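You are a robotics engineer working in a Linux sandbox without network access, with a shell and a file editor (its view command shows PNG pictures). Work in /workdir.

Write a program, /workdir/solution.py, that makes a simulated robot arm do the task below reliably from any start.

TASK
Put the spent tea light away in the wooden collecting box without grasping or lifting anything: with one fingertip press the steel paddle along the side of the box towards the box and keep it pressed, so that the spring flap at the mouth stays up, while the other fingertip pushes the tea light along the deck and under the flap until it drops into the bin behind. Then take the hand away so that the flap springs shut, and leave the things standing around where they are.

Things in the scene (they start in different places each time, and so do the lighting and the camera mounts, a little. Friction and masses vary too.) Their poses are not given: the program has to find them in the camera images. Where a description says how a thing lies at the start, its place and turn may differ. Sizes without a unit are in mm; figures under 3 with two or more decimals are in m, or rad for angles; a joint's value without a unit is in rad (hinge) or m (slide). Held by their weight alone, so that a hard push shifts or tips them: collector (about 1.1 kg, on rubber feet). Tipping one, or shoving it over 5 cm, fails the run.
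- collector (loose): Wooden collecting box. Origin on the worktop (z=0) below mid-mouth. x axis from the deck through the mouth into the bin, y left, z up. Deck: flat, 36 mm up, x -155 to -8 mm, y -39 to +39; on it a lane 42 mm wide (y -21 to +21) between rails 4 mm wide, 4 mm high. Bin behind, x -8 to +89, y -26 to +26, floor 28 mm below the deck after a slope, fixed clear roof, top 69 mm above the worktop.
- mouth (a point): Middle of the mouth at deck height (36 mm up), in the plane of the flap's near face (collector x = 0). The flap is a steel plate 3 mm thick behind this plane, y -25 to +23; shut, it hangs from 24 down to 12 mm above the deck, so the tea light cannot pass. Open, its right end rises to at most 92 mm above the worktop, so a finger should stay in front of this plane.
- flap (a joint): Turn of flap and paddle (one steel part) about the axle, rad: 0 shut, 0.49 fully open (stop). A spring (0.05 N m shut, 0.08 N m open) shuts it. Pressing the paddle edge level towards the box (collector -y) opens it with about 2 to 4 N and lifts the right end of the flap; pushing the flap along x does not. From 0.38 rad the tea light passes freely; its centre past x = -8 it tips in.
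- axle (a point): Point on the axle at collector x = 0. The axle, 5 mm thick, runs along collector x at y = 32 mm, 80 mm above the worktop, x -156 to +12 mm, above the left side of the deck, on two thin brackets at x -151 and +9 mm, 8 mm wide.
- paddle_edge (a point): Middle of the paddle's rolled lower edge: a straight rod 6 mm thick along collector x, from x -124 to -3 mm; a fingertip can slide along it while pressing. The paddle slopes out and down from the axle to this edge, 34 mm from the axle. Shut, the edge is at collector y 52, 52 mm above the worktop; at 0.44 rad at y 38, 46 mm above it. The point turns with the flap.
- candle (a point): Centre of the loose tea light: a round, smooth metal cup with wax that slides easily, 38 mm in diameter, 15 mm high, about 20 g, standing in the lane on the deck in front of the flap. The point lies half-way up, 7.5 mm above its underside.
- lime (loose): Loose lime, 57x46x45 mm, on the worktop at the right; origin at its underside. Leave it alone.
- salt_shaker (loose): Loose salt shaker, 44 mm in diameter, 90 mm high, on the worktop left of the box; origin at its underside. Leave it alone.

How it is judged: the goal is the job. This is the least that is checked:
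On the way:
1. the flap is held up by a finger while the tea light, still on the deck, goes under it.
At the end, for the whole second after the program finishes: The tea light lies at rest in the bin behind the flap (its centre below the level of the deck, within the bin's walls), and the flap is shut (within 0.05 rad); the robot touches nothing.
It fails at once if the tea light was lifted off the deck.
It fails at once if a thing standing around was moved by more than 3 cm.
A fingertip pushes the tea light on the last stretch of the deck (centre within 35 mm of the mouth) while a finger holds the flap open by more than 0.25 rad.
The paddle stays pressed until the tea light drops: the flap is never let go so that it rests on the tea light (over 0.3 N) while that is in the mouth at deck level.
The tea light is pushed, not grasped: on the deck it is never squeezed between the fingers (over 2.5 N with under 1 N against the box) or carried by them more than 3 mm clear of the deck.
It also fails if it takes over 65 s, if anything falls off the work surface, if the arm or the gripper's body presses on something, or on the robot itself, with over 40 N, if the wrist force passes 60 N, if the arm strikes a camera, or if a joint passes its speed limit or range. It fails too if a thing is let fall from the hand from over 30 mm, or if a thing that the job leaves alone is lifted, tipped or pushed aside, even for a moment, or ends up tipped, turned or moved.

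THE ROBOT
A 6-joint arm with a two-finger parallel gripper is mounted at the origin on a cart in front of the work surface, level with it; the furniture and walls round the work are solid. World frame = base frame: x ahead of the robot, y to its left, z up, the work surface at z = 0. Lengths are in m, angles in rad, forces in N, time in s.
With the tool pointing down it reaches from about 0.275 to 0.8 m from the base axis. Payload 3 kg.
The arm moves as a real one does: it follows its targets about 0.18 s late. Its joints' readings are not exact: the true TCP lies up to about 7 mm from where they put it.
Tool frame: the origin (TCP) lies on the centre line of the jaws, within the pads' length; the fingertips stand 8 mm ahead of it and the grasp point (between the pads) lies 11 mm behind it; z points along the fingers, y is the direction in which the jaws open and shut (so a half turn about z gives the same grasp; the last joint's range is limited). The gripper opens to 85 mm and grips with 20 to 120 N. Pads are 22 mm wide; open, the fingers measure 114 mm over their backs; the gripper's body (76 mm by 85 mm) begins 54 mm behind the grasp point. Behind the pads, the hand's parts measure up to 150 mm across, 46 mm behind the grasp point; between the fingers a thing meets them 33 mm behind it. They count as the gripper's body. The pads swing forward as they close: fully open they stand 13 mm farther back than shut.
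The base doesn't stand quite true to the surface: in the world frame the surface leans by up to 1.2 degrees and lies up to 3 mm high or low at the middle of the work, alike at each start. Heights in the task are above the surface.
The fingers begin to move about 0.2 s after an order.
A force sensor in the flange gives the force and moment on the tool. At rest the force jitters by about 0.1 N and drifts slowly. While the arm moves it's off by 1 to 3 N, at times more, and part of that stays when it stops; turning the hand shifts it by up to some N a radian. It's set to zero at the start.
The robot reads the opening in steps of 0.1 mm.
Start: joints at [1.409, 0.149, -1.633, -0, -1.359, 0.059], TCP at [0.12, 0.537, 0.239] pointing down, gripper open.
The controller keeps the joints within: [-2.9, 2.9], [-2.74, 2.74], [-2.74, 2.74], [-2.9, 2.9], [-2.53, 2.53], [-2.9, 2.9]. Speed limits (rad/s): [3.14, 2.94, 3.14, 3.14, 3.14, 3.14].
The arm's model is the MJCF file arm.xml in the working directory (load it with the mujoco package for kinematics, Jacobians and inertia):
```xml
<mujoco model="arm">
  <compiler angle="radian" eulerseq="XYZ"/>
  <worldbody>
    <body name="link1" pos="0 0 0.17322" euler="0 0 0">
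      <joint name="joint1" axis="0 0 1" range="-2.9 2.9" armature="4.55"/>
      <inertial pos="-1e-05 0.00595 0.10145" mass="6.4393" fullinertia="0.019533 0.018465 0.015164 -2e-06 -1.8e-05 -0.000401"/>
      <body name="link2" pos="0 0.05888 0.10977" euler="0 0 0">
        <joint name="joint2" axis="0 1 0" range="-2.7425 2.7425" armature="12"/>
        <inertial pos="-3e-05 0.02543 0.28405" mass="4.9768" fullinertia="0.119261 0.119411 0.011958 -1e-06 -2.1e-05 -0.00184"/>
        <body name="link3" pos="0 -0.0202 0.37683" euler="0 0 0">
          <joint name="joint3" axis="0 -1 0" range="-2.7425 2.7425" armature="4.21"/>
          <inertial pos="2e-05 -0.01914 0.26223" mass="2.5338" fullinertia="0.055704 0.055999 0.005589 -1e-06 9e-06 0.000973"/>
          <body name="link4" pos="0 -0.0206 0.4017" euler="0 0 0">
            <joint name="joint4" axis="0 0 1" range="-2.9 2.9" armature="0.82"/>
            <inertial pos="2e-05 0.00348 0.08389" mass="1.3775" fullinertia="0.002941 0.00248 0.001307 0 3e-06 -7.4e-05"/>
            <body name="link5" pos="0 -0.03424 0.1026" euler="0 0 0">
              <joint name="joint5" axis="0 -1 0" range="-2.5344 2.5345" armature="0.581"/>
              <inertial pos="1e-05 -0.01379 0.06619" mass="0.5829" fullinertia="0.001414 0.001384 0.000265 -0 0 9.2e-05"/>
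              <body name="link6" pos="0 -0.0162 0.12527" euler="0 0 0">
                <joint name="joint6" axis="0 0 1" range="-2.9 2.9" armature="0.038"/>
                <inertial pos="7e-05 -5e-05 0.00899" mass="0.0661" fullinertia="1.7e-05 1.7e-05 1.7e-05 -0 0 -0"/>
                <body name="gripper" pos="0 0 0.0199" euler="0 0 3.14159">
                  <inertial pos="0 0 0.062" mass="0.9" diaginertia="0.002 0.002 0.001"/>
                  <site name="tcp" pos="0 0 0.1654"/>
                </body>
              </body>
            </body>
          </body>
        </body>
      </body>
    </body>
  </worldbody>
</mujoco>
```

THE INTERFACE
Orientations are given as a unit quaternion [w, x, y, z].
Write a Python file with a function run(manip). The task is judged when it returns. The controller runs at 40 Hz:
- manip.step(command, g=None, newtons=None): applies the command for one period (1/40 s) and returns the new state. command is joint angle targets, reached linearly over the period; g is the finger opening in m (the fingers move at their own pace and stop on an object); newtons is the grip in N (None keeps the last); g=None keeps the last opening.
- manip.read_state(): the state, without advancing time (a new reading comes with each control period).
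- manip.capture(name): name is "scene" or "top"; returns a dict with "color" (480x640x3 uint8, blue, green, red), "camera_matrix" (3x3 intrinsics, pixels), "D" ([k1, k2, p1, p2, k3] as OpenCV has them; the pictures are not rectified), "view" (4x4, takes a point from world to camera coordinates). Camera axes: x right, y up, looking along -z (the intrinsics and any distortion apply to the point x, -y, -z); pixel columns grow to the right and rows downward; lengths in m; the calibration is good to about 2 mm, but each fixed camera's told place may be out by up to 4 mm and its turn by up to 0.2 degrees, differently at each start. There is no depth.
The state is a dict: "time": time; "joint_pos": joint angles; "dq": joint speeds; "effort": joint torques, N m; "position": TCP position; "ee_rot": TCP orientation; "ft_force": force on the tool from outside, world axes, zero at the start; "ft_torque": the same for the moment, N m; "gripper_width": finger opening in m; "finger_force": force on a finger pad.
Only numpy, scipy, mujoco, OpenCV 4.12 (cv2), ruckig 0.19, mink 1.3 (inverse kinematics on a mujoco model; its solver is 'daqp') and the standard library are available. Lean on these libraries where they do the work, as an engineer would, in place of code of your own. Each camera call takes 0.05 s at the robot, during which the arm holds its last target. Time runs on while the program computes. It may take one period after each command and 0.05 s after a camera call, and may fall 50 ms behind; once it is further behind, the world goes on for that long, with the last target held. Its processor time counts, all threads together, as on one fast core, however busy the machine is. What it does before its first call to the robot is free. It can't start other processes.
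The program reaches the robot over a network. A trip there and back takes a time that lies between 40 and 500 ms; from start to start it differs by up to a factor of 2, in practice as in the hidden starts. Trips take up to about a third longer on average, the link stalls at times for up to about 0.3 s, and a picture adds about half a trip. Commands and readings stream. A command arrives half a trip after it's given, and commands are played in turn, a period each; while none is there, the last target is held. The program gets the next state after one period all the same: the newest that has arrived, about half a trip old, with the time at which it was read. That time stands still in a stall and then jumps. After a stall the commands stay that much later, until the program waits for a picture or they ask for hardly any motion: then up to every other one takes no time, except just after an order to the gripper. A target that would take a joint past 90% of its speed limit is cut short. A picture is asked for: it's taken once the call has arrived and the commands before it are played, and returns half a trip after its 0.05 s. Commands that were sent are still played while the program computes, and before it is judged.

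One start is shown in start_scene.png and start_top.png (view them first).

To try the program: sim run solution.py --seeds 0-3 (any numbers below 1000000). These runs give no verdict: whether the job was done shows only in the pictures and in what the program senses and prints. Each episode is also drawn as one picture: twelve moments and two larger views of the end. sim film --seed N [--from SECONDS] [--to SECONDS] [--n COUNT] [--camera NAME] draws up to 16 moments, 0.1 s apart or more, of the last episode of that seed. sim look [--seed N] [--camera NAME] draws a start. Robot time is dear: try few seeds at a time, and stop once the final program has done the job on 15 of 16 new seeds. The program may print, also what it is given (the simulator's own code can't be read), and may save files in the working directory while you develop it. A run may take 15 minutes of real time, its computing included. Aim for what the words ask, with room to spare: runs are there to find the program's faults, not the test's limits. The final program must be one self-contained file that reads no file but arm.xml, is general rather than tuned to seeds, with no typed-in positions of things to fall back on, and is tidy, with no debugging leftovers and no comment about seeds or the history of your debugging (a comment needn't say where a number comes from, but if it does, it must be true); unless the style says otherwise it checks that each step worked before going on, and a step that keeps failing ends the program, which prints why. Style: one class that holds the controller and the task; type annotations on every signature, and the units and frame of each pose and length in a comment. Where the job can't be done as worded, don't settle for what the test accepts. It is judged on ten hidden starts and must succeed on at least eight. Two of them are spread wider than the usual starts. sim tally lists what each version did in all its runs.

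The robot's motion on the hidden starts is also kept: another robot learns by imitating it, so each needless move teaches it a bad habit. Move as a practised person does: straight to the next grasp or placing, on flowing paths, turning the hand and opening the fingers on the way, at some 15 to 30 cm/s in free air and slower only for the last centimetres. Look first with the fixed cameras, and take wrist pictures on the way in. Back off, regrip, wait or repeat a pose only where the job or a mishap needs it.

View /workdir/start_scene.png

View /workdir/start_top.png

```bash
cd /workdir; ls -la; sim --help; sim run --help; sim look --help; sim film --help; nproc; python -V
```

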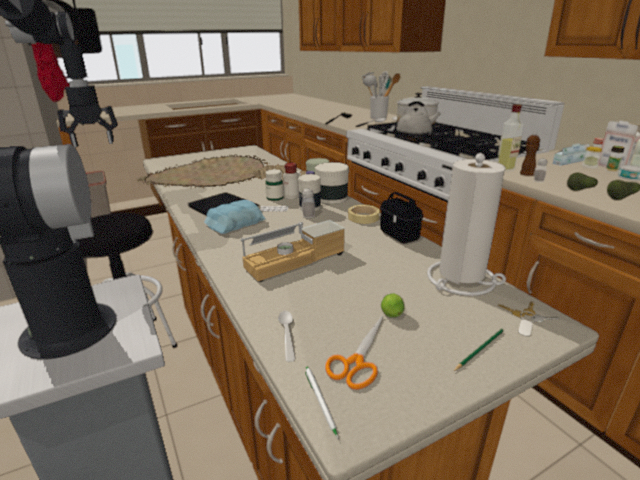

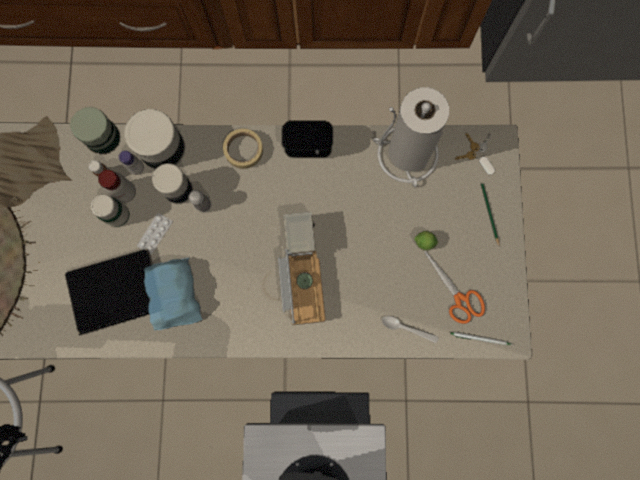

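```text
total 1040
drwxr-xr-x  3 agent agent   4096 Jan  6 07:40 .
drwxr-xr-x 23 root  root    4096 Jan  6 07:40 ..
-rw-r--r--  1 agent agent   2088 Jan  1  1970 arm.xml
drwxr-xr-x  2 agent agent   4096 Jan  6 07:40 pics
-rw-r--r--  1 agent agent 540455 Jan  1  1970 start_scene.png
-rw-r--r--  1 agent agent 504542 Jan  1  1970 start_top.png
usage: sim [-h] {run,look,film,tally} ...

positional arguments:
  {run,look,film,tally}

options:
  -h, --help            show this help message and exit
usage: sim run [-h] [--seeds SEEDS] [--film] program

positional arguments:
  program

options:
  -h, --help     show this help message and exit
  --seeds SEEDS
  --film
usage: sim look [-h] [--seed SEED] [--camera CAMERA]

options:
  -h, --help       show this help message and exit
  --seed SEED
  --camera CAMERA
usage: sim film [-h] [--seed SEED] [--from START] [--to STOP] [--n N]
                [--camera CAMERA]

options:
  -h, --help       show this help message and exit
  --seed SEED
  --from START
  --to STOP
  --n N
  --camera CAMERA
4
Python 3.13.15
```

```bash
cd /workdir; ls pics; for s in 0 1 2; do sim look --seed $s; done; sim look --seed 0 --camera foo; ls -la pics; python -c "
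import cv2
a=cv2.imread('start_scene.png')[195:300,230:370];b=cv2.imread('start_top.png')[200:340,250:355]
import numpy as np
a=cv2.resize(a,None,fx=7,fy=7,interpolation=cv2.INTER_CUBIC);b=cv2.resize(np.rot90(b,-1).copy(),None,fx=7,fy=7,interpolation=cv2.INTER_CUBIC)
cv2.imwrite('/tmp/z.png',np.vstack([a,b]))"
```

View /tmp/z.png

```text
picture: /workdir/pics/look_1.png
picture: /workdir/pics/look_2.png
picture: /workdir/pics/look_3.png
total 1576
drwxr-xr-x 2 agent agent   4096 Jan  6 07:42 .
drwxr-xr-x 3 agent agent   4096 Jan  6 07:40 ..
-rw-r--r-- 1 agent agent 514441 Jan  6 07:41 look_1.png
-rw-r--r-- 1 agent agent 539663 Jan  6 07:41 look_2.png
-rw-r--r-- 1 agent agent 545324 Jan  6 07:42 look_3.png
refused: cameras: scene, top
```

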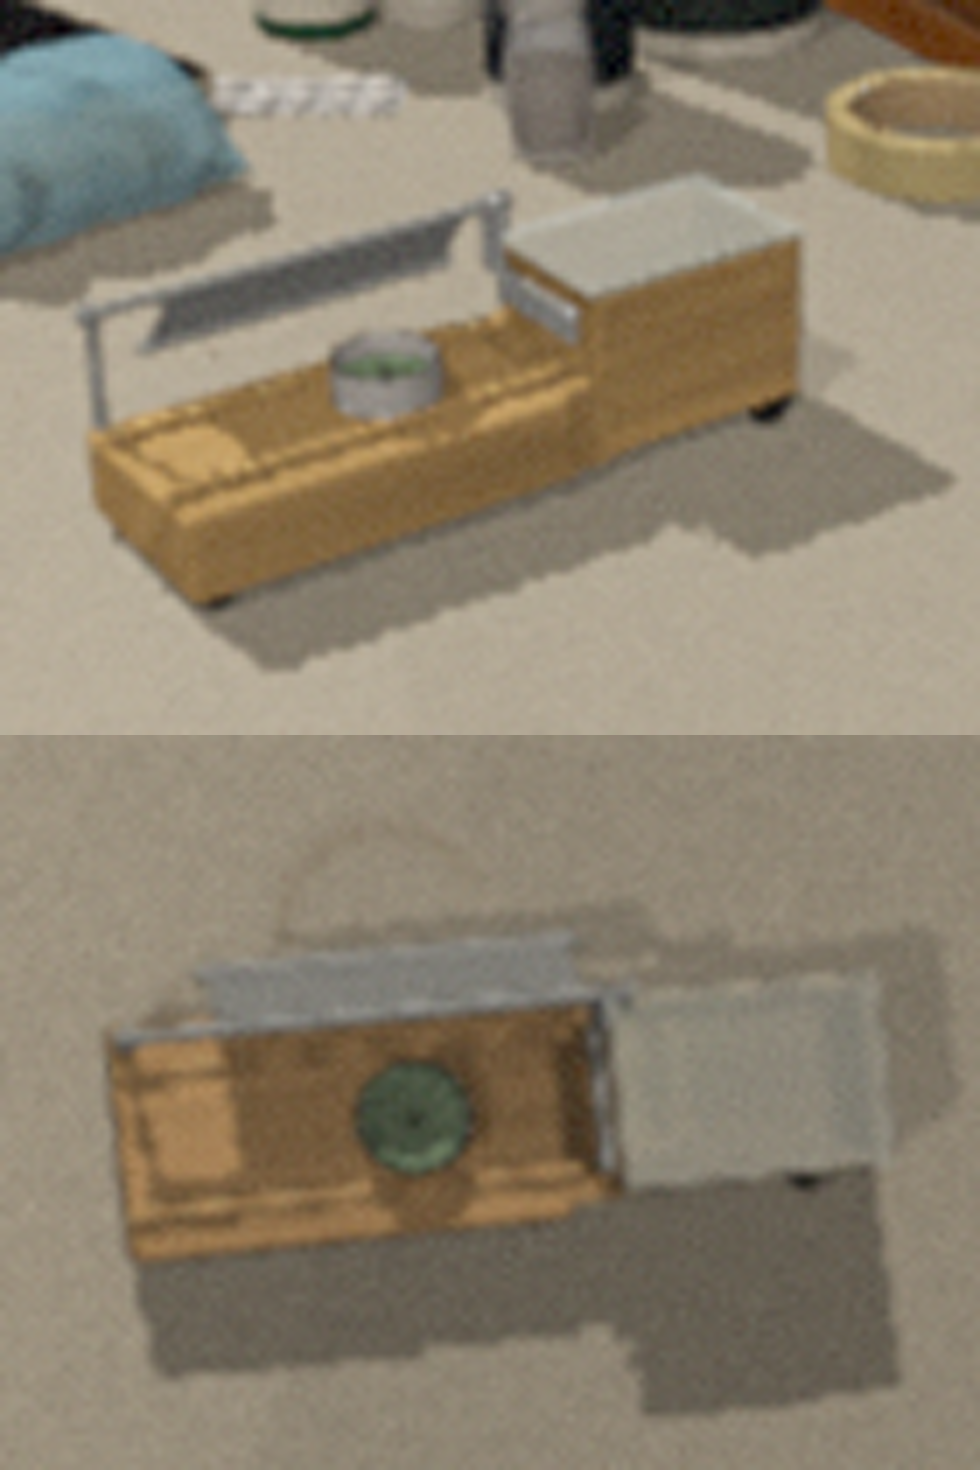

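```bash
cd /workdir; for s in 0 1 2; do sim look --seed $s --camera top; done; python -c "
import cv2,numpy as np
I=[cv2.imread(f'pics/look_{i}.png') for i in range(1,7)];print([i.shape for i in I])
cv2.imwrite('/tmp/z.png',np.vstack([np.hstack(I[:3]),np.hstack(I[3:])]))"
```

View /tmp/z.png

```text
picture: /workdir/pics/look_5.png
picture: /workdir/pics/look_6.png
picture: /workdir/pics/look_7.png
[ WARN:0@0.049] global loadsave.cpp:275 findDecoder imread_('pics/look_4.png'): can't open/read file: check file path/integrity
Traceback (most recent call last):
  File "<string>", line 3, in <module>
    I=[cv2.imread(f'pics/look_{i}.png') for i in range(1,7)];print([i.shape for i in I])
                                                                    ^^^^^^^
AttributeError: 'NoneType' object has no attribute 'shape'
```

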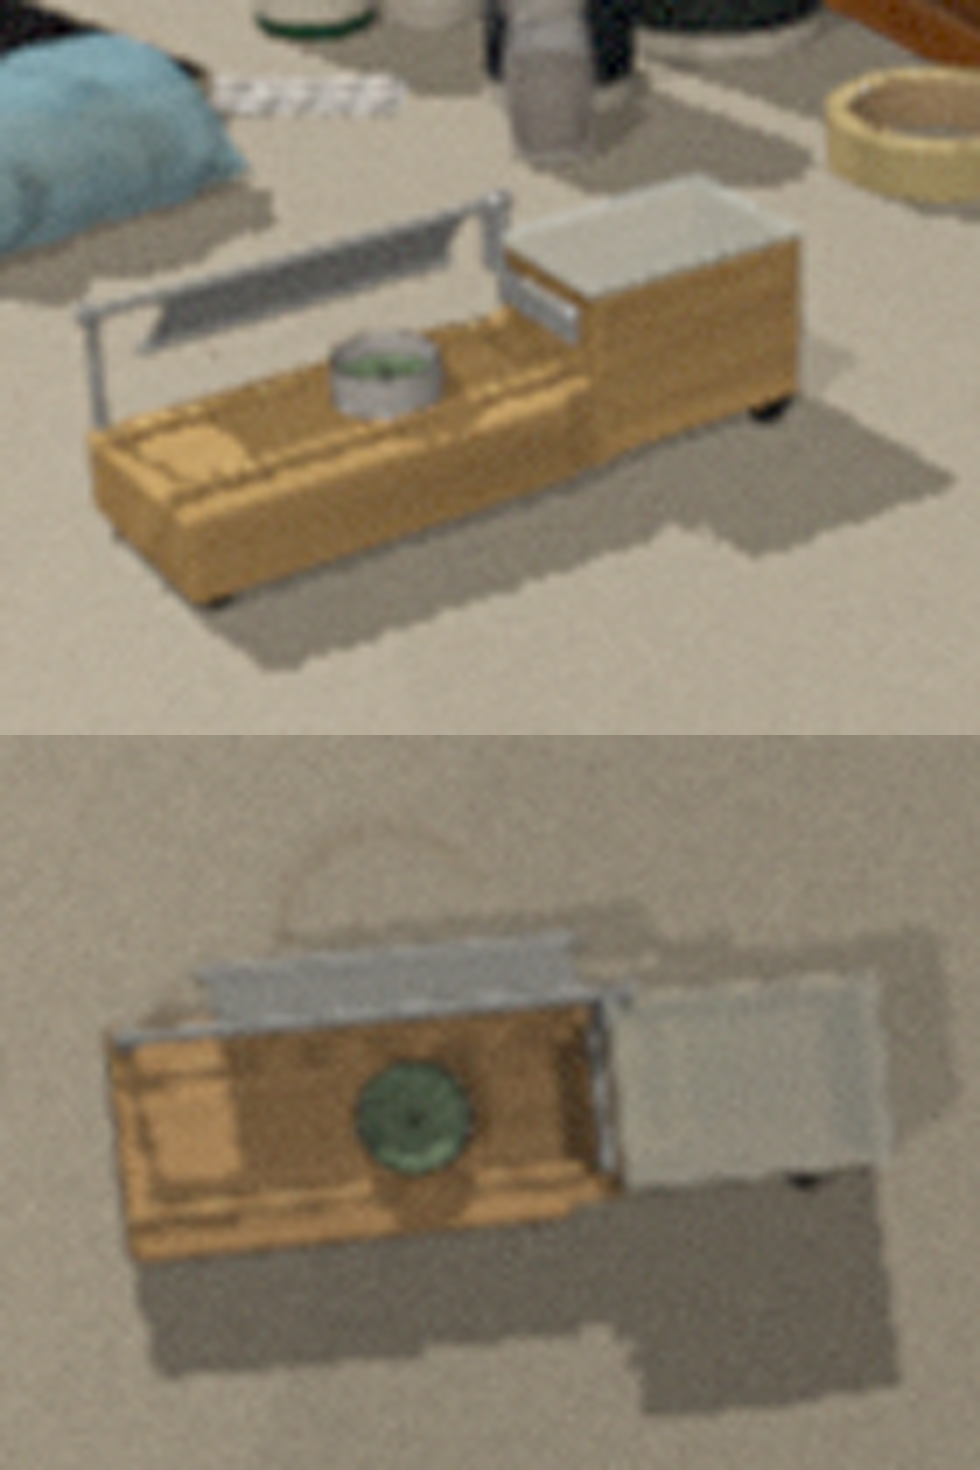

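```bash
cd /workdir; python -c "
import cv2,numpy as np
I=[cv2.imread(f'pics/look_{i}.png') for i in (1,2,3,5,6,7)];print([i.shape for i in I])
cv2.imwrite('/tmp/z.png',np.vstack([np.hstack(I[:3]),np.hstack(I[3:])]))"
```

View /tmp/z.png

```text
[(480, 640, 3), (480, 640, 3), (480, 640, 3), (480, 640, 3), (480, 640, 3), (480, 640, 3)]
```

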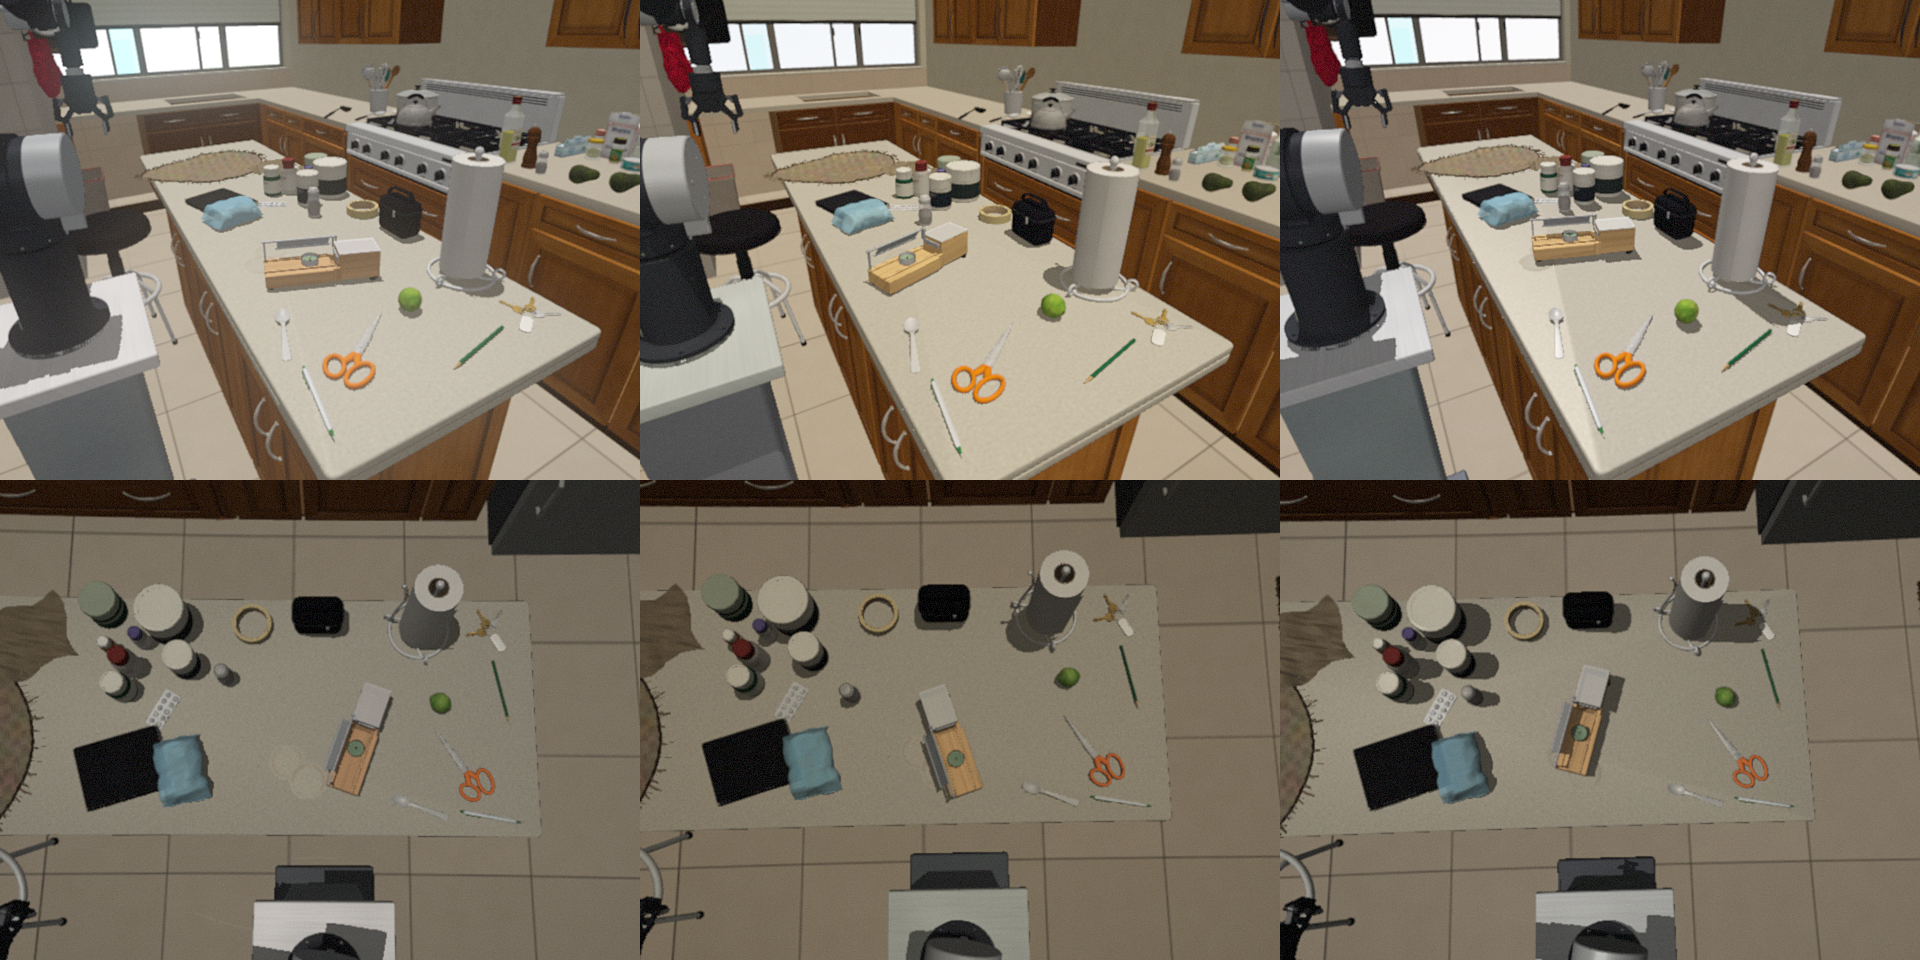

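```bash
cd /workdir; cat > dev/u.py <<'E'
import numpy as np, cv2, pickle
from scipy.spatial.transform import Rotation as R
np.set_printoptions(precision=4,suppress=True,linewidth=170)
def proj(c,P):
    P=np.atleast_2d(P);X=(P@c['view'][:3,:3].T+c['view'][:3,3])*[1,-1,-1]
    return cv2.projectPoints(X,np.zeros(3),np.zeros(3),c['camera_matrix'],np.array(c['D']))[0][:,0]
def crop(c,uv,r,k):
    u,v=np.round(uv).astype(int);I=cv2.copyMakeBorder(c['color'],200,200,200,200,0)[v-r+200:v+r+200,u-r+200:u+r+200]
    return cv2.resize(I,None,fx=k,fy=k,interpolation=cv2.INTER_CUBIC),(lambda p:tuple(np.round((p-[u-r,v-r]+.5)*k-.5).astype(int)))
E
python - <<'E'
import sys;sys.path.insert(0,'dev')
from u import *
caps,log=pickle.load(open('data/p1_0.pkl','rb'))
rows=[[],[]]
for i,c in enumerate(caps[2:]):
    p=c['state']['position'];print(p,c['state']['gripper_width'],c['state']['ft_force'])
    I,f=crop(c,proj(c,p+[0,0,.02])[0],50,4);I=(255*(I/255.)**.7).astype(np.uint8);cv2.circle(I,f(proj(c,p)[0]),3,(0,0,255));rows[i%2].append(I)
cv2.imwrite('/tmp/z.png',np.vstack([np.hstack(r) for r in rows]))
for c,s,g in log[::8]:print(round(s['time'],3),(s['joint_pos']-c),s['ft_force'],s['gripper_width'],s['finger_force'])
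E
```

View /tmp/z.png

View /workdir/pics/film_1_0.png

```text
[0.45   0.0001 0.2   ] 0.08501900000000001 [ 5.5289 -6.1067 -0.1003]
[0.45 0.   0.2 ] 0.08501900000000001 [ 5.7259 -5.9606  0.0723]
[0.4501 0.     0.1302] 0.055020000000000006 [ 5.6703 -6.5878  0.6366]
[0.4501 0.     0.1302] 0.055020000000000006 [ 5.2898 -6.3437  0.2684]
[0.4499 0.     0.1296] 0.036025 [ 5.8533 -6.5377  0.236 ]
[0.4499 0.     0.1296] 0.036025 [ 5.8934 -6.4679  0.3036]
[0.4499 0.     0.1296] 0.055020000000000006 [  3.3081 -12.0805   0.413 ]
[0.4499 0.     0.1296] 0.055020000000000006 [  3.353  -12.108    0.4394]
[0.4499 0.     0.1296] 0.055020000000000006 [ 3.8421 -2.5063  0.2931]
[0.4498 0.     0.1296] 0.055020000000000006 [ 3.9572 -2.4251  0.4171]
0.717 [ 0.  0. -0. -0. -0.  0.] [0.0145 0.0728 0.0641] 0.085412 0.0
0.883 [ 0.005   0.0009  0.0012 -0.     -0.0003 -0.    ] [-0.0505  0.0476  0.047 ] 0.085412 0.0
1.1 [ 0.0304  0.0054  0.0073  0.     -0.002  -0.0003] [-0.017   0.0243 -0.025 ] 0.085412 0.0
1.308 [ 0.0843  0.0154  0.0208  0.     -0.0056 -0.0008] [-1.2111  0.3921  0.0678] 0.08501900000000001 0.0
1.492 [ 0.1512  0.0305  0.0414  0.     -0.0113 -0.0017] [-0.3271  0.8696  0.0069] 0.08501900000000001 0.0
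1.717 [ 0.21    0.0388  0.0524  0.     -0.0147 -0.0029] [ 0.8883  1.3868 -0.268 ] 0.08501900000000001 0.0
1.908 [ 0.2866  0.0522  0.071   0.     -0.0198 -0.0043] [ 0.6756 -0.0688  0.1423] 0.08501900000000001 0.0
2.117 [ 0.3323  0.0603  0.0819  0.0001 -0.0227 -0.0048] [ 0.4564 -0.2459  1.1381] 0.08501900000000001 0.0
2.292 [ 0.3765  0.0682  0.0925  0.     -0.0256 -0.0052] [3.1196 0.3708 0.4901] 0.08501900000000001 0.0
2.508 [ 0.3649  0.0661  0.0897  0.     -0.0248 -0.0051] [ 2.1895 -2.2136 -1.1694] 0.08501900000000001 0.0
2.692 [ 0.3541  0.0641  0.0871  0.0001 -0.0241 -0.005 ] [ 3.6596 -2.0082 -0.3382] 0.08501900000000001 0.0
2.867 [ 0.3257  0.059   0.0802  0.0001 -0.0223 -0.0047] [ 5.101  -4.0225  0.4037] 0.08501900000000001 0.0
3.083 [ 0.2455  0.0446  0.0609  0.0001 -0.0172 -0.004 ] [ 6.2894 -2.6738  0.873 ] 0.08501900000000001 0.0
3.3 [ 0.1598  0.0293  0.0403  0.0001 -0.0118 -0.0032] [ 5.7921 -5.857  -0.5215] 0.08501900000000001 0.0
3.525 [ 0.0788  0.0148  0.0208  0.0001 -0.0067 -0.0024] [ 6.3334 -5.9159 -0.8446] 0.08501900000000001 0.0
3.708 [ 0.0313  0.0062  0.009   0.0001 -0.0031 -0.0013] [ 5.5986 -6.9611 -0.1496] 0.08501900000000001 0.0
3.917 [ 0.0057  0.0012  0.0019  0.0001 -0.0008 -0.0005] [ 5.7475 -6.175  -0.6261] 0.08501900000000001 0.0
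4.125 [ 0.0006  0.0002  0.0004  0.0001 -0.0002 -0.0002] [ 5.5753 -6.1144  0.0244] 0.08501900000000001 0.0
5.125 [-0.     -0.0012  0.0013  0.0001 -0.0024  0.    ] [ 5.3531 -6.0112 -0.1272] 0.08501900000000001 0.0
5.308 [ 0.     -0.0147  0.0154  0.0001 -0.0301  0.    ] [ 5.5897 -6.0088 -0.2174] 0.08501900000000001 0.0
5.517 [-0.     -0.0407  0.0412  0.0001 -0.0803  0.    ] [ 5.3176 -6.5798  0.4634] 0.075063 0.0
5.725 [ 0.     -0.0585  0.0534  0.0001 -0.1034 -0.    ] [ 6.3201 -7.1765  1.5409] 0.055020000000000006 0.0
5.925 [-0.     -0.0392  0.0381  0.0001 -0.075  -0.    ] [ 6.3414 -6.5805  1.389 ] 0.055020000000000006 0.0
6.117 [-0.     -0.0139  0.0142  0.0001 -0.0288  0.    ] [ 5.4348 -6.3219 -0.057 ] 0.055020000000000006 0.0
6.333 [ 0.     -0.0012  0.0016  0.0001 -0.0036 -0.    ] [ 5.4612 -6.6165  0.2358] 0.055020000000000006 0.0
7.292 [-0.     -0.0004  0.      0.0001 -0.      0.    ] [ 5.454  -6.1094  0.2016] 0.055020000000000006 0.0
7.483 [0.     0.0007 0.     0.0001 0.     0.    ] [ 5.8642 -6.3688  0.119 ] 0.055020000000000006 0.0
7.683 [-0.      0.0009  0.      0.0001 -0.      0.    ] [ 5.739  -6.4984  0.3185] 0.055020000000000006 0.0
7.85 [-0.      0.001   0.      0.0001  0.     -0.    ] [ 5.7684 -6.4877  0.1077] 0.03628700000000001 0.0
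8.85 [ 0.      0.001   0.      0.0001  0.     -0.0086] [ 5.9496 -6.4138  0.1778] 0.036025 0.0
9.05 [-0.      0.0009  0.      0.0001 -0.     -0.114 ] [ 5.8618 -6.5554  0.1526] 0.036025 0.0
9.242 [ 0.      0.001  -0.      0.0001 -0.     -0.332 ] [ 5.6396 -6.5347  0.3044] 0.04925600000000001 0.0
9.45 [-0.      0.0009 -0.      0.0001  0.     -0.5142] [ 5.6632 -7.2374  0.688 ] 0.055020000000000006 0.0
9.65 [-0.      0.0009  0.      0.0001  0.     -0.5089] [ 5.9856 -9.6824  0.5987] 0.055020000000000006 0.0
9.85 [ 0.      0.001   0.      0.0001  0.     -0.3436] [  4.7075 -10.2302   0.8572] 0.055020000000000006 0.0
10.033 [-0.      0.0009  0.      0.0001 -0.     -0.1449] [  4.0891 -10.1987  -0.6188] 0.055020000000000006 0.0
10.25 [ 0.      0.0009  0.      0.0001  0.     -0.0236] [  2.7341 -11.9761   0.417 ] 0.055020000000000006 0.0
11.25 [-0.      0.0009  0.      0.0001 -0.      0.0001] [  3.2211 -12.1538   0.265 ] 0.055020000000000006 0.0
11.417 [ 0.      0.0009  0.      0.0001 -0.      0.0413] [  3.1164 -12.3113   0.3843] 0.055020000000000006 0.0
11.625 [-0.      0.0009 -0.      0.0001 -0.      0.2197] [  3.0815 -12.0571   0.522 ] 0.055020000000000006 0.0
11.85 [-0.      0.0009  0.      0.0001 -0.      0.5012] [  3.1511 -12.3959   0.5116] 0.055020000000000006 0.0
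12.017 [-0.      0.0009  0.      0.0001 -0.      0.7646] [  3.8842 -12.0948  -0.3901] 0.055020000000000006 0.0
12.225 [-0.      0.001   0.      0.0001  0.      0.8239] [ 4.9398 -9.7483  0.9129] 0.055020000000000006 0.0
12.45 [0.     0.0009 0.     0.0001 0.     0.6328] [ 4.2898 -6.7375  1.186 ] 0.055020000000000006 0.0
12.642 [-0.      0.0009  0.      0.0001  0.      0.3692] [ 4.7761 -4.1756  0.7068] 0.055020000000000006 0.0
12.85 [-0.      0.001  -0.      0.0001  0.      0.1202] [ 4.0057 -3.0846  0.481 ] 0.055020000000000006 0.0
13.042 [-0.      0.001   0.      0.0001 -0.      0.0231] [ 4.4319 -2.649   0.6365] 0.055020000000000006 0.0
```

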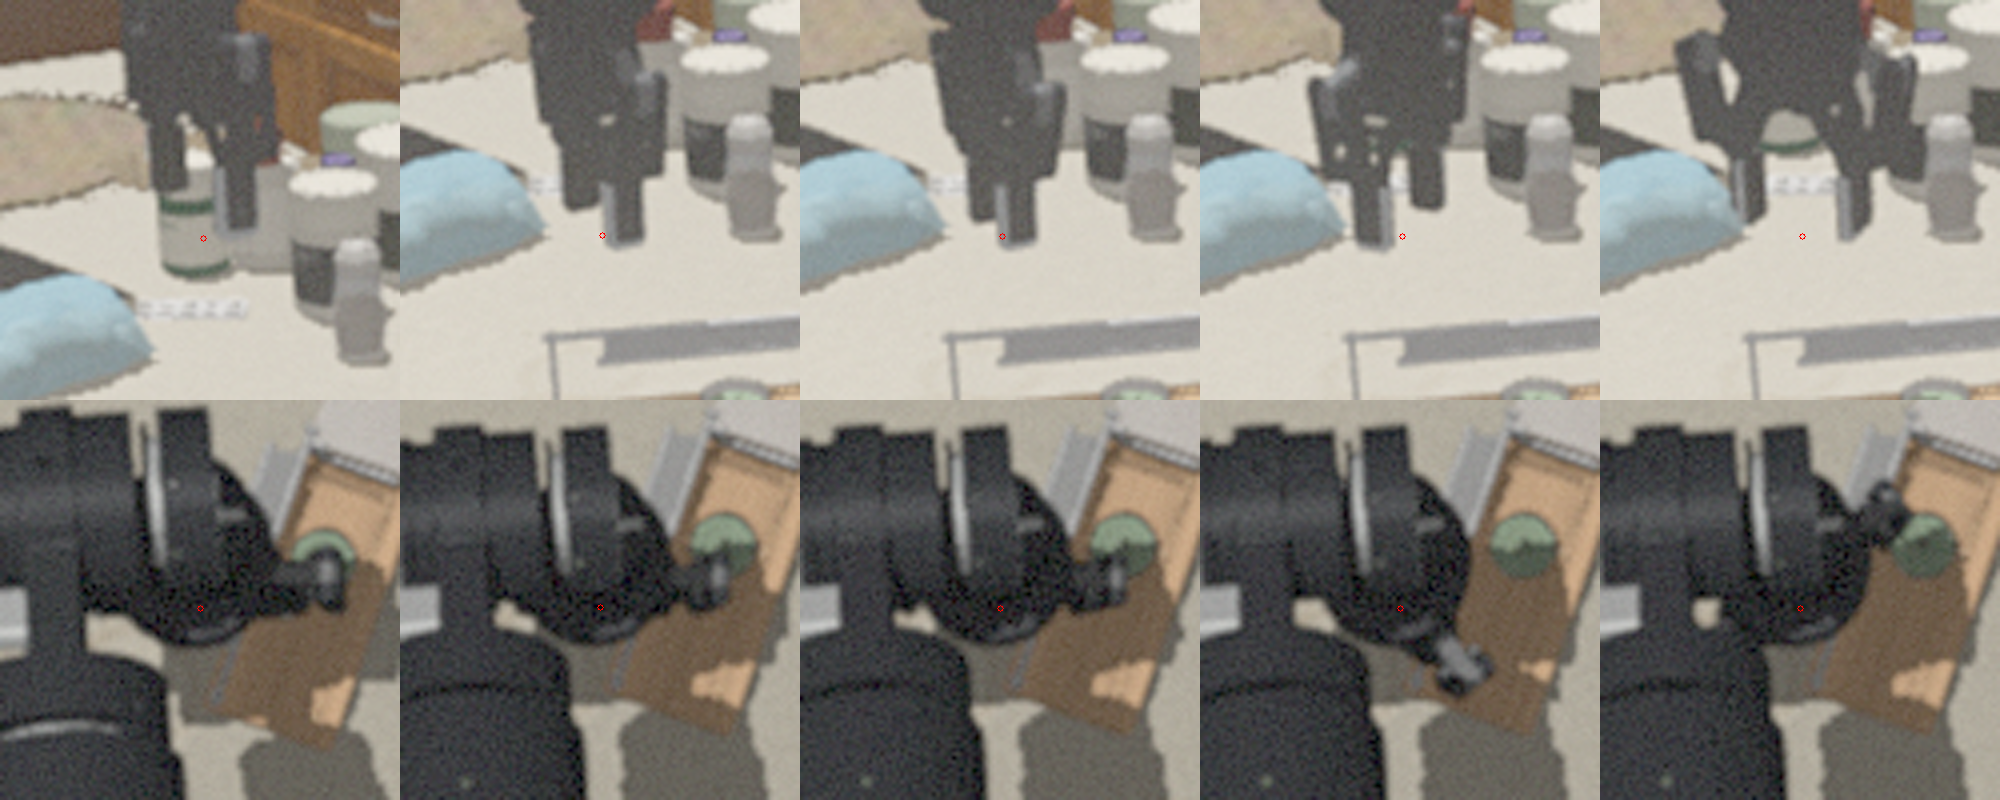

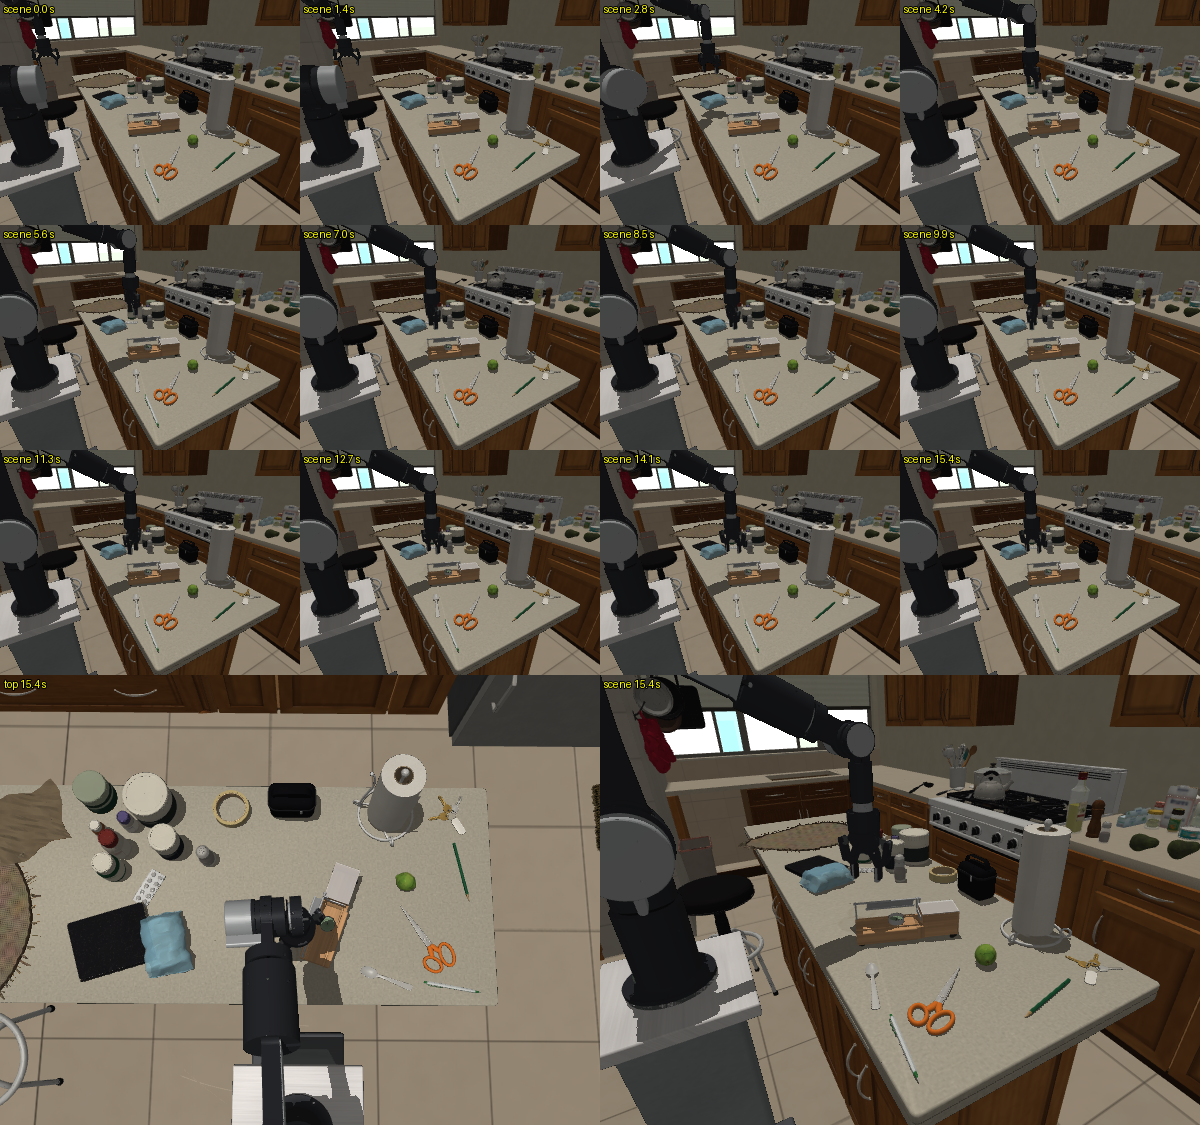

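```bash
cd /workdir; cat > dev/probe2.py <<'E'
import pickle, os
def run(manip):
    caps=[manip.capture(n) for n in ('scene','top')]
    print(manip.read_state()['time'])
    pickle.dump(caps,open('data/s_%d.pkl'%(caps[0]['color'].sum()),'wb'))
E
sim run dev/probe2.py --seeds 1-11 | grep -v -e peaks -e drawn -e printed
python - <<'E'
import sys,glob;sys.path.insert(0,'dev')
from u import *
caps,log=pickle.load(open('data/p1_0.pkl','rb'))
for c,s,g in log[130:270:2]:print(round(s['time'],3),s['position'],s['ft_force'],s['ft_torque'],s['gripper_width'],g)
pickle.dump(caps[:2],open('data/s_0.pkl','wb'))
rows=[]
for f in sorted(glob.glob('data/s_*')):
    cs=pickle.load(open(f,'rb'));rows.append(np.hstack([crop(c,proj(c,np.array([.52,0,.03]))[0],110,1.5)[0] for c in cs]))
cv2.imwrite('/tmp/z.png',np.vstack([np.hstack(rows[i:i+3]) for i in range(0,12,3)]))
E
```

View /tmp/z.png

```text
seed 1: ran (2.13 s)
    0.725
seed 2: ran (1.95 s)
    0.5667
seed 3: ran (1.87 s)
    0.4833
seed 4: ran (2.01 s)
    0.6083
seed 5: ran (2.14 s)
    0.75
seed 6: ran (1.84 s)
    0.475
seed 7: ran (1.95 s)
    0.5667
seed 8: ran (1.94 s)
    0.5667
seed 9: ran (1.8 s)
    0.425
seed 10: ran (1.87 s)
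    0.5
seed 11: ran (1.78 s)
    0.425
11 run
3.967 [0.4503 0.0015 0.2003] [ 5.4139 -6.2797 -0.2588] [-0.234  -0.1691 -0.0596] 0.08501900000000001 0.085
4.008 [0.4502 0.0009 0.2002] [ 5.614  -5.795  -0.0651] [-0.2094 -0.1858 -0.0825] 0.08501900000000001 0.085
4.058 [0.4502 0.0005 0.2001] [ 5.6045 -5.9983  0.1958] [-0.2083 -0.1894 -0.0745] 0.08501900000000001 0.085
4.125 [0.4501 0.0003 0.2001] [ 5.5753 -6.1144  0.0244] [-0.1982 -0.201  -0.0669] 0.08501900000000001 0.085
4.167 [0.4501 0.0002 0.2001] [ 5.4455 -6.0728 -0.0707] [-0.1892 -0.1908 -0.0686] 0.08501900000000001 0.085
5.017 [0.45 0.   0.2 ] [ 5.5224 -6.0463  0.0358] [-0.2141 -0.1938 -0.0628] 0.08501900000000001 0.055
5.075 [0.45 0.   0.2 ] [ 5.7166 -6.0764 -0.1308] [-0.2175 -0.1907 -0.0729] 0.08501900000000001 0.055
5.125 [0.45 0.   0.2 ] [ 5.3531 -6.0112 -0.1272] [-0.2071 -0.1909 -0.0649] 0.08501900000000001 0.055
5.175 [0.45 0.   0.2 ] [ 5.5226 -6.038  -0.0286] [-0.2019 -0.1938 -0.0803] 0.08501900000000001 0.055
5.217 [0.45 0.   0.2 ] [ 5.6301 -6.068   0.0522] [-0.2114 -0.1836 -0.0551] 0.08501900000000001 0.055
5.258 [0.45 0.   0.2 ] [ 5.642  -6.0236 -0.0282] [-0.224  -0.1982 -0.0665] 0.08501900000000001 0.055
5.308 [0.45 0.   0.2 ] [ 5.5897 -6.0088 -0.2174] [-0.2064 -0.2132 -0.0806] 0.08501900000000001 0.055
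5.358 [0.45 0.   0.2 ] [ 5.5919 -5.9453  0.2129] [-0.2143 -0.1985 -0.0582] 0.08501900000000001 0.055
5.392 [0.45 0.   0.2 ] [ 5.548  -5.9525 -0.0653] [-0.2002 -0.1904 -0.0701] 0.08501900000000001 0.055
5.442 [0.4499 0.     0.1999] [ 5.3139 -6.0304  0.1893] [-0.2107 -0.1859 -0.0694] 0.08449500000000001 0.055
5.517 [0.4503 0.     0.1993] [ 5.3176 -6.5798  0.4634] [-0.2231 -0.1835 -0.0735] 0.075063 0.055
5.583 [0.4508 0.0001 0.1982] [ 5.3793 -6.3854  0.4526] [-0.2068 -0.1896 -0.068 ] 0.065762 0.055
5.625 [0.4511 0.0001 0.1971] [ 5.1351 -6.1539  0.7841] [-0.2275 -0.1735 -0.0679] 0.059867000000000004 0.055
5.675 [0.4515 0.0001 0.1945] [ 6.1271 -6.5297  1.4252] [-0.2307 -0.1798 -0.0788] 0.055282000000000005 0.055
5.725 [0.4518 0.0002 0.1904] [ 6.3201 -7.1765  1.5409] [-0.2364 -0.202  -0.0727] 0.055020000000000006 0.055
5.775 [0.4519 0.0002 0.1851] [ 5.6828 -7.18    0.9411] [-0.2131 -0.1774 -0.0719] 0.055020000000000006 0.055
5.825 [0.4518 0.0001 0.1789] [ 5.9184 -7.1899  0.7838] [-0.2068 -0.2015 -0.0675] 0.055020000000000006 0.055
5.875 [0.4517 0.0001 0.1723] [ 6.0121 -7.258   0.93  ] [-0.2249 -0.1872 -0.0764] 0.055020000000000006 0.055
5.925 [0.4515 0.0001 0.1655] [ 6.3414 -6.5805  1.389 ] [-0.2041 -0.1814 -0.0609] 0.055020000000000006 0.055
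5.975 [0.4513 0.0001 0.1588] [ 6.0005 -6.9479  0.8385] [-0.2099 -0.1962 -0.0685] 0.055020000000000006 0.055
6.025 [0.451  0.0001 0.1525] [ 5.6306 -6.1132  0.7356] [-0.2142 -0.1901 -0.0711] 0.055020000000000006 0.055
6.075 [0.4507 0.0001 0.1469] [ 5.5985 -5.9136  0.2397] [-0.2142 -0.1952 -0.064 ] 0.055020000000000006 0.055
6.117 [0.4505 0.     0.1427] [ 5.4348 -6.3219 -0.057 ] [-0.2247 -0.198  -0.0739] 0.055020000000000006 0.055
6.167 [0.4502 0.     0.1385] [ 5.2095 -6.7349  0.4276] [-0.2176 -0.195  -0.0776] 0.055020000000000006 0.055
6.217 [0.4501 0.     0.1353] [ 5.551  -7.5549  0.1929] [-0.2289 -0.2074 -0.0804] 0.055020000000000006 0.055
6.275 [0.4499 0.     0.1327] [ 5.2294 -6.5397 -0.0556] [-0.2116 -0.1965 -0.0801] 0.055020000000000006 0.055
6.333 [0.4499 0.     0.1313] [ 5.4612 -6.6165  0.2358] [-0.2148 -0.1948 -0.0617] 0.055020000000000006 0.055
6.367 [0.4499 0.     0.1308] [ 5.5488 -6.5913  0.1024] [-0.222  -0.1996 -0.0713] 0.055020000000000006 0.055
6.417 [0.45   0.     0.1305] [ 5.5496 -6.3825  0.0561] [-0.2105 -0.1873 -0.0648] 0.055020000000000006 0.055
6.45 [0.4501 0.     0.1305] [ 5.6029 -6.3883  0.3016] [-0.2179 -0.1949 -0.0678] 0.055020000000000006 0.055
7.292 [0.4501 0.     0.1302] [ 5.454  -6.1094  0.2016] [-0.2064 -0.1935 -0.0753] 0.055020000000000006 0.036
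7.342 [0.4501 0.     0.1302] [ 5.601  -6.482   0.2901] [-0.2177 -0.191  -0.0679] 0.055020000000000006 0.036
7.392 [0.45 0.   0.13] [ 5.4741 -6.3692  0.5703] [-0.2111 -0.1775 -0.0703] 0.055020000000000006 0.036
7.442 [0.4499 0.     0.1298] [ 5.4654 -6.3531  0.09  ] [-0.2264 -0.1815 -0.0676] 0.055020000000000006 0.036
7.483 [0.4499 0.     0.1297] [ 5.8642 -6.3688  0.119 ] [-0.2207 -0.194  -0.0596] 0.055020000000000006 0.036
7.533 [0.4499 0.     0.1296] [ 5.8098 -6.3892  0.2006] [-0.2213 -0.1915 -0.07  ] 0.055020000000000006 0.036
7.592 [0.4499 0.     0.1296] [ 5.8348 -6.4353  0.2466] [-0.2143 -0.1906 -0.0642] 0.055020000000000006 0.036
7.642 [0.4499 0.     0.1296] [ 5.9233 -6.3374  0.3211] [-0.2181 -0.1946 -0.068 ] 0.055020000000000006 0.036
7.683 [0.4499 0.     0.1296] [ 5.739  -6.4984  0.3185] [-0.2283 -0.2175 -0.0677] 0.055020000000000006 0.036
7.733 [0.4499 0.     0.1296] [ 5.8861 -6.32    0.2348] [-0.2258 -0.1972 -0.0726] 0.05148300000000001 0.036
7.742 [0.4499 0.     0.1296] [ 5.818  -6.4026  0.1491] [-0.2114 -0.1856 -0.0676] 0.050304 0.036
7.792 [0.4499 0.     0.1296] [ 5.8966 -6.3854 -0.0393] [-0.2203 -0.1965 -0.0759] 0.042968000000000006 0.036
7.85 [0.4499 0.     0.1296] [ 5.7684 -6.4877  0.1077] [-0.2258 -0.2009 -0.073 ] 0.03628700000000001 0.036
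7.942 [0.4499 0.     0.1296] [ 5.8647 -6.2701  0.2767] [-0.2071 -0.2006 -0.0663] 0.036025 0.036
8.725 [0.4499 0.     0.1296] [ 5.967  -6.3873  0.2181] [-0.2163 -0.1955 -0.0705] 0.036025 0.055
8.775 [0.4499 0.     0.1296] [ 6.1621 -6.4789  0.1755] [-0.2213 -0.1973 -0.0728] 0.036025 0.055
8.85 [0.4499 0.     0.1296] [ 5.9496 -6.4138  0.1778] [-0.2184 -0.2135 -0.0618] 0.036025 0.055
8.908 [0.4499 0.     0.1296] [ 5.8167 -6.5547  0.3261] [-0.2189 -0.1972 -0.0756] 0.036025 0.055
8.925 [0.4499 0.     0.1296] [ 5.8345 -6.4699  0.4273] [-0.2196 -0.2018 -0.0786] 0.036025 0.055
8.967 [0.4499 0.     0.1296] [ 5.7505 -6.4699  0.3172] [-0.2186 -0.2074 -0.0671] 0.036025 0.055
9.05 [0.4499 0.     0.1296] [ 5.8618 -6.5554  0.1526] [-0.2116 -0.2025 -0.0776] 0.036025 0.055
9.1 [0.4499 0.     0.1296] [ 5.7411 -6.2695  0.2666] [-0.2245 -0.1962 -0.0639] 0.036025 0.055
9.133 [0.4499 0.     0.1296] [ 5.8431 -6.4254  0.3631] [-0.2161 -0.2052 -0.0619] 0.036025 0.055
9.175 [0.4499 0.     0.1296] [ 5.7853 -6.5209  0.5514] [-0.2134 -0.2179 -0.0779] 0.03956200000000001 0.055
9.242 [0.4498 0.     0.1296] [ 5.6396 -6.5347  0.3044] [-0.2042 -0.1872 -0.0687] 0.04925600000000001 0.055
9.292 [ 0.4499 -0.      0.1296] [ 6.0698 -6.8136  0.1696] [-0.23   -0.1945 -0.076 ] 0.054627 0.055
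9.35 [0.4498 0.     0.1296] [ 6.1633 -6.8765  0.1007] [-0.2213 -0.1924 -0.074 ] 0.055020000000000006 0.055
9.4 [0.4498 0.     0.1296] [ 5.1343 -7.2212  0.7233] [-0.2579 -0.1824 -0.0685] 0.055020000000000006 0.055
9.45 [0.4499 0.     0.1296] [ 5.6632 -7.2374  0.688 ] [-0.2435 -0.1836 -0.0738] 0.055020000000000006 0.055
9.45 [0.4499 0.     0.1296] [ 5.6632 -7.2374  0.688 ] [-0.2435 -0.1836 -0.0738] 0.055020000000000006 0.055
9.525 [0.4499 0.     0.1296] [ 5.6425 -7.5894 -0.0268] [-0.2662 -0.1939 -0.0841] 0.055020000000000006 0.055
9.6 [0.4499 0.     0.1296] [ 6.4759 -9.0193  1.4105] [-0.2781 -0.1909 -0.0887] 0.055020000000000006 0.055
9.65 [0.4499 0.     0.1296] [ 5.9856 -9.6824  0.5987] [-0.3196 -0.1904 -0.0897] 0.055020000000000006 0.055
9.7 [0.4499 0.     0.1296] [ 5.4721 -9.0483  0.0913] [-0.3133 -0.1863 -0.0872] 0.055020000000000006 0.055
9.75 [0.4498 0.     0.1296] [  4.9513 -10.0529   0.2865] [-0.334  -0.1792 -0.1025] 0.055020000000000006 0.055
```

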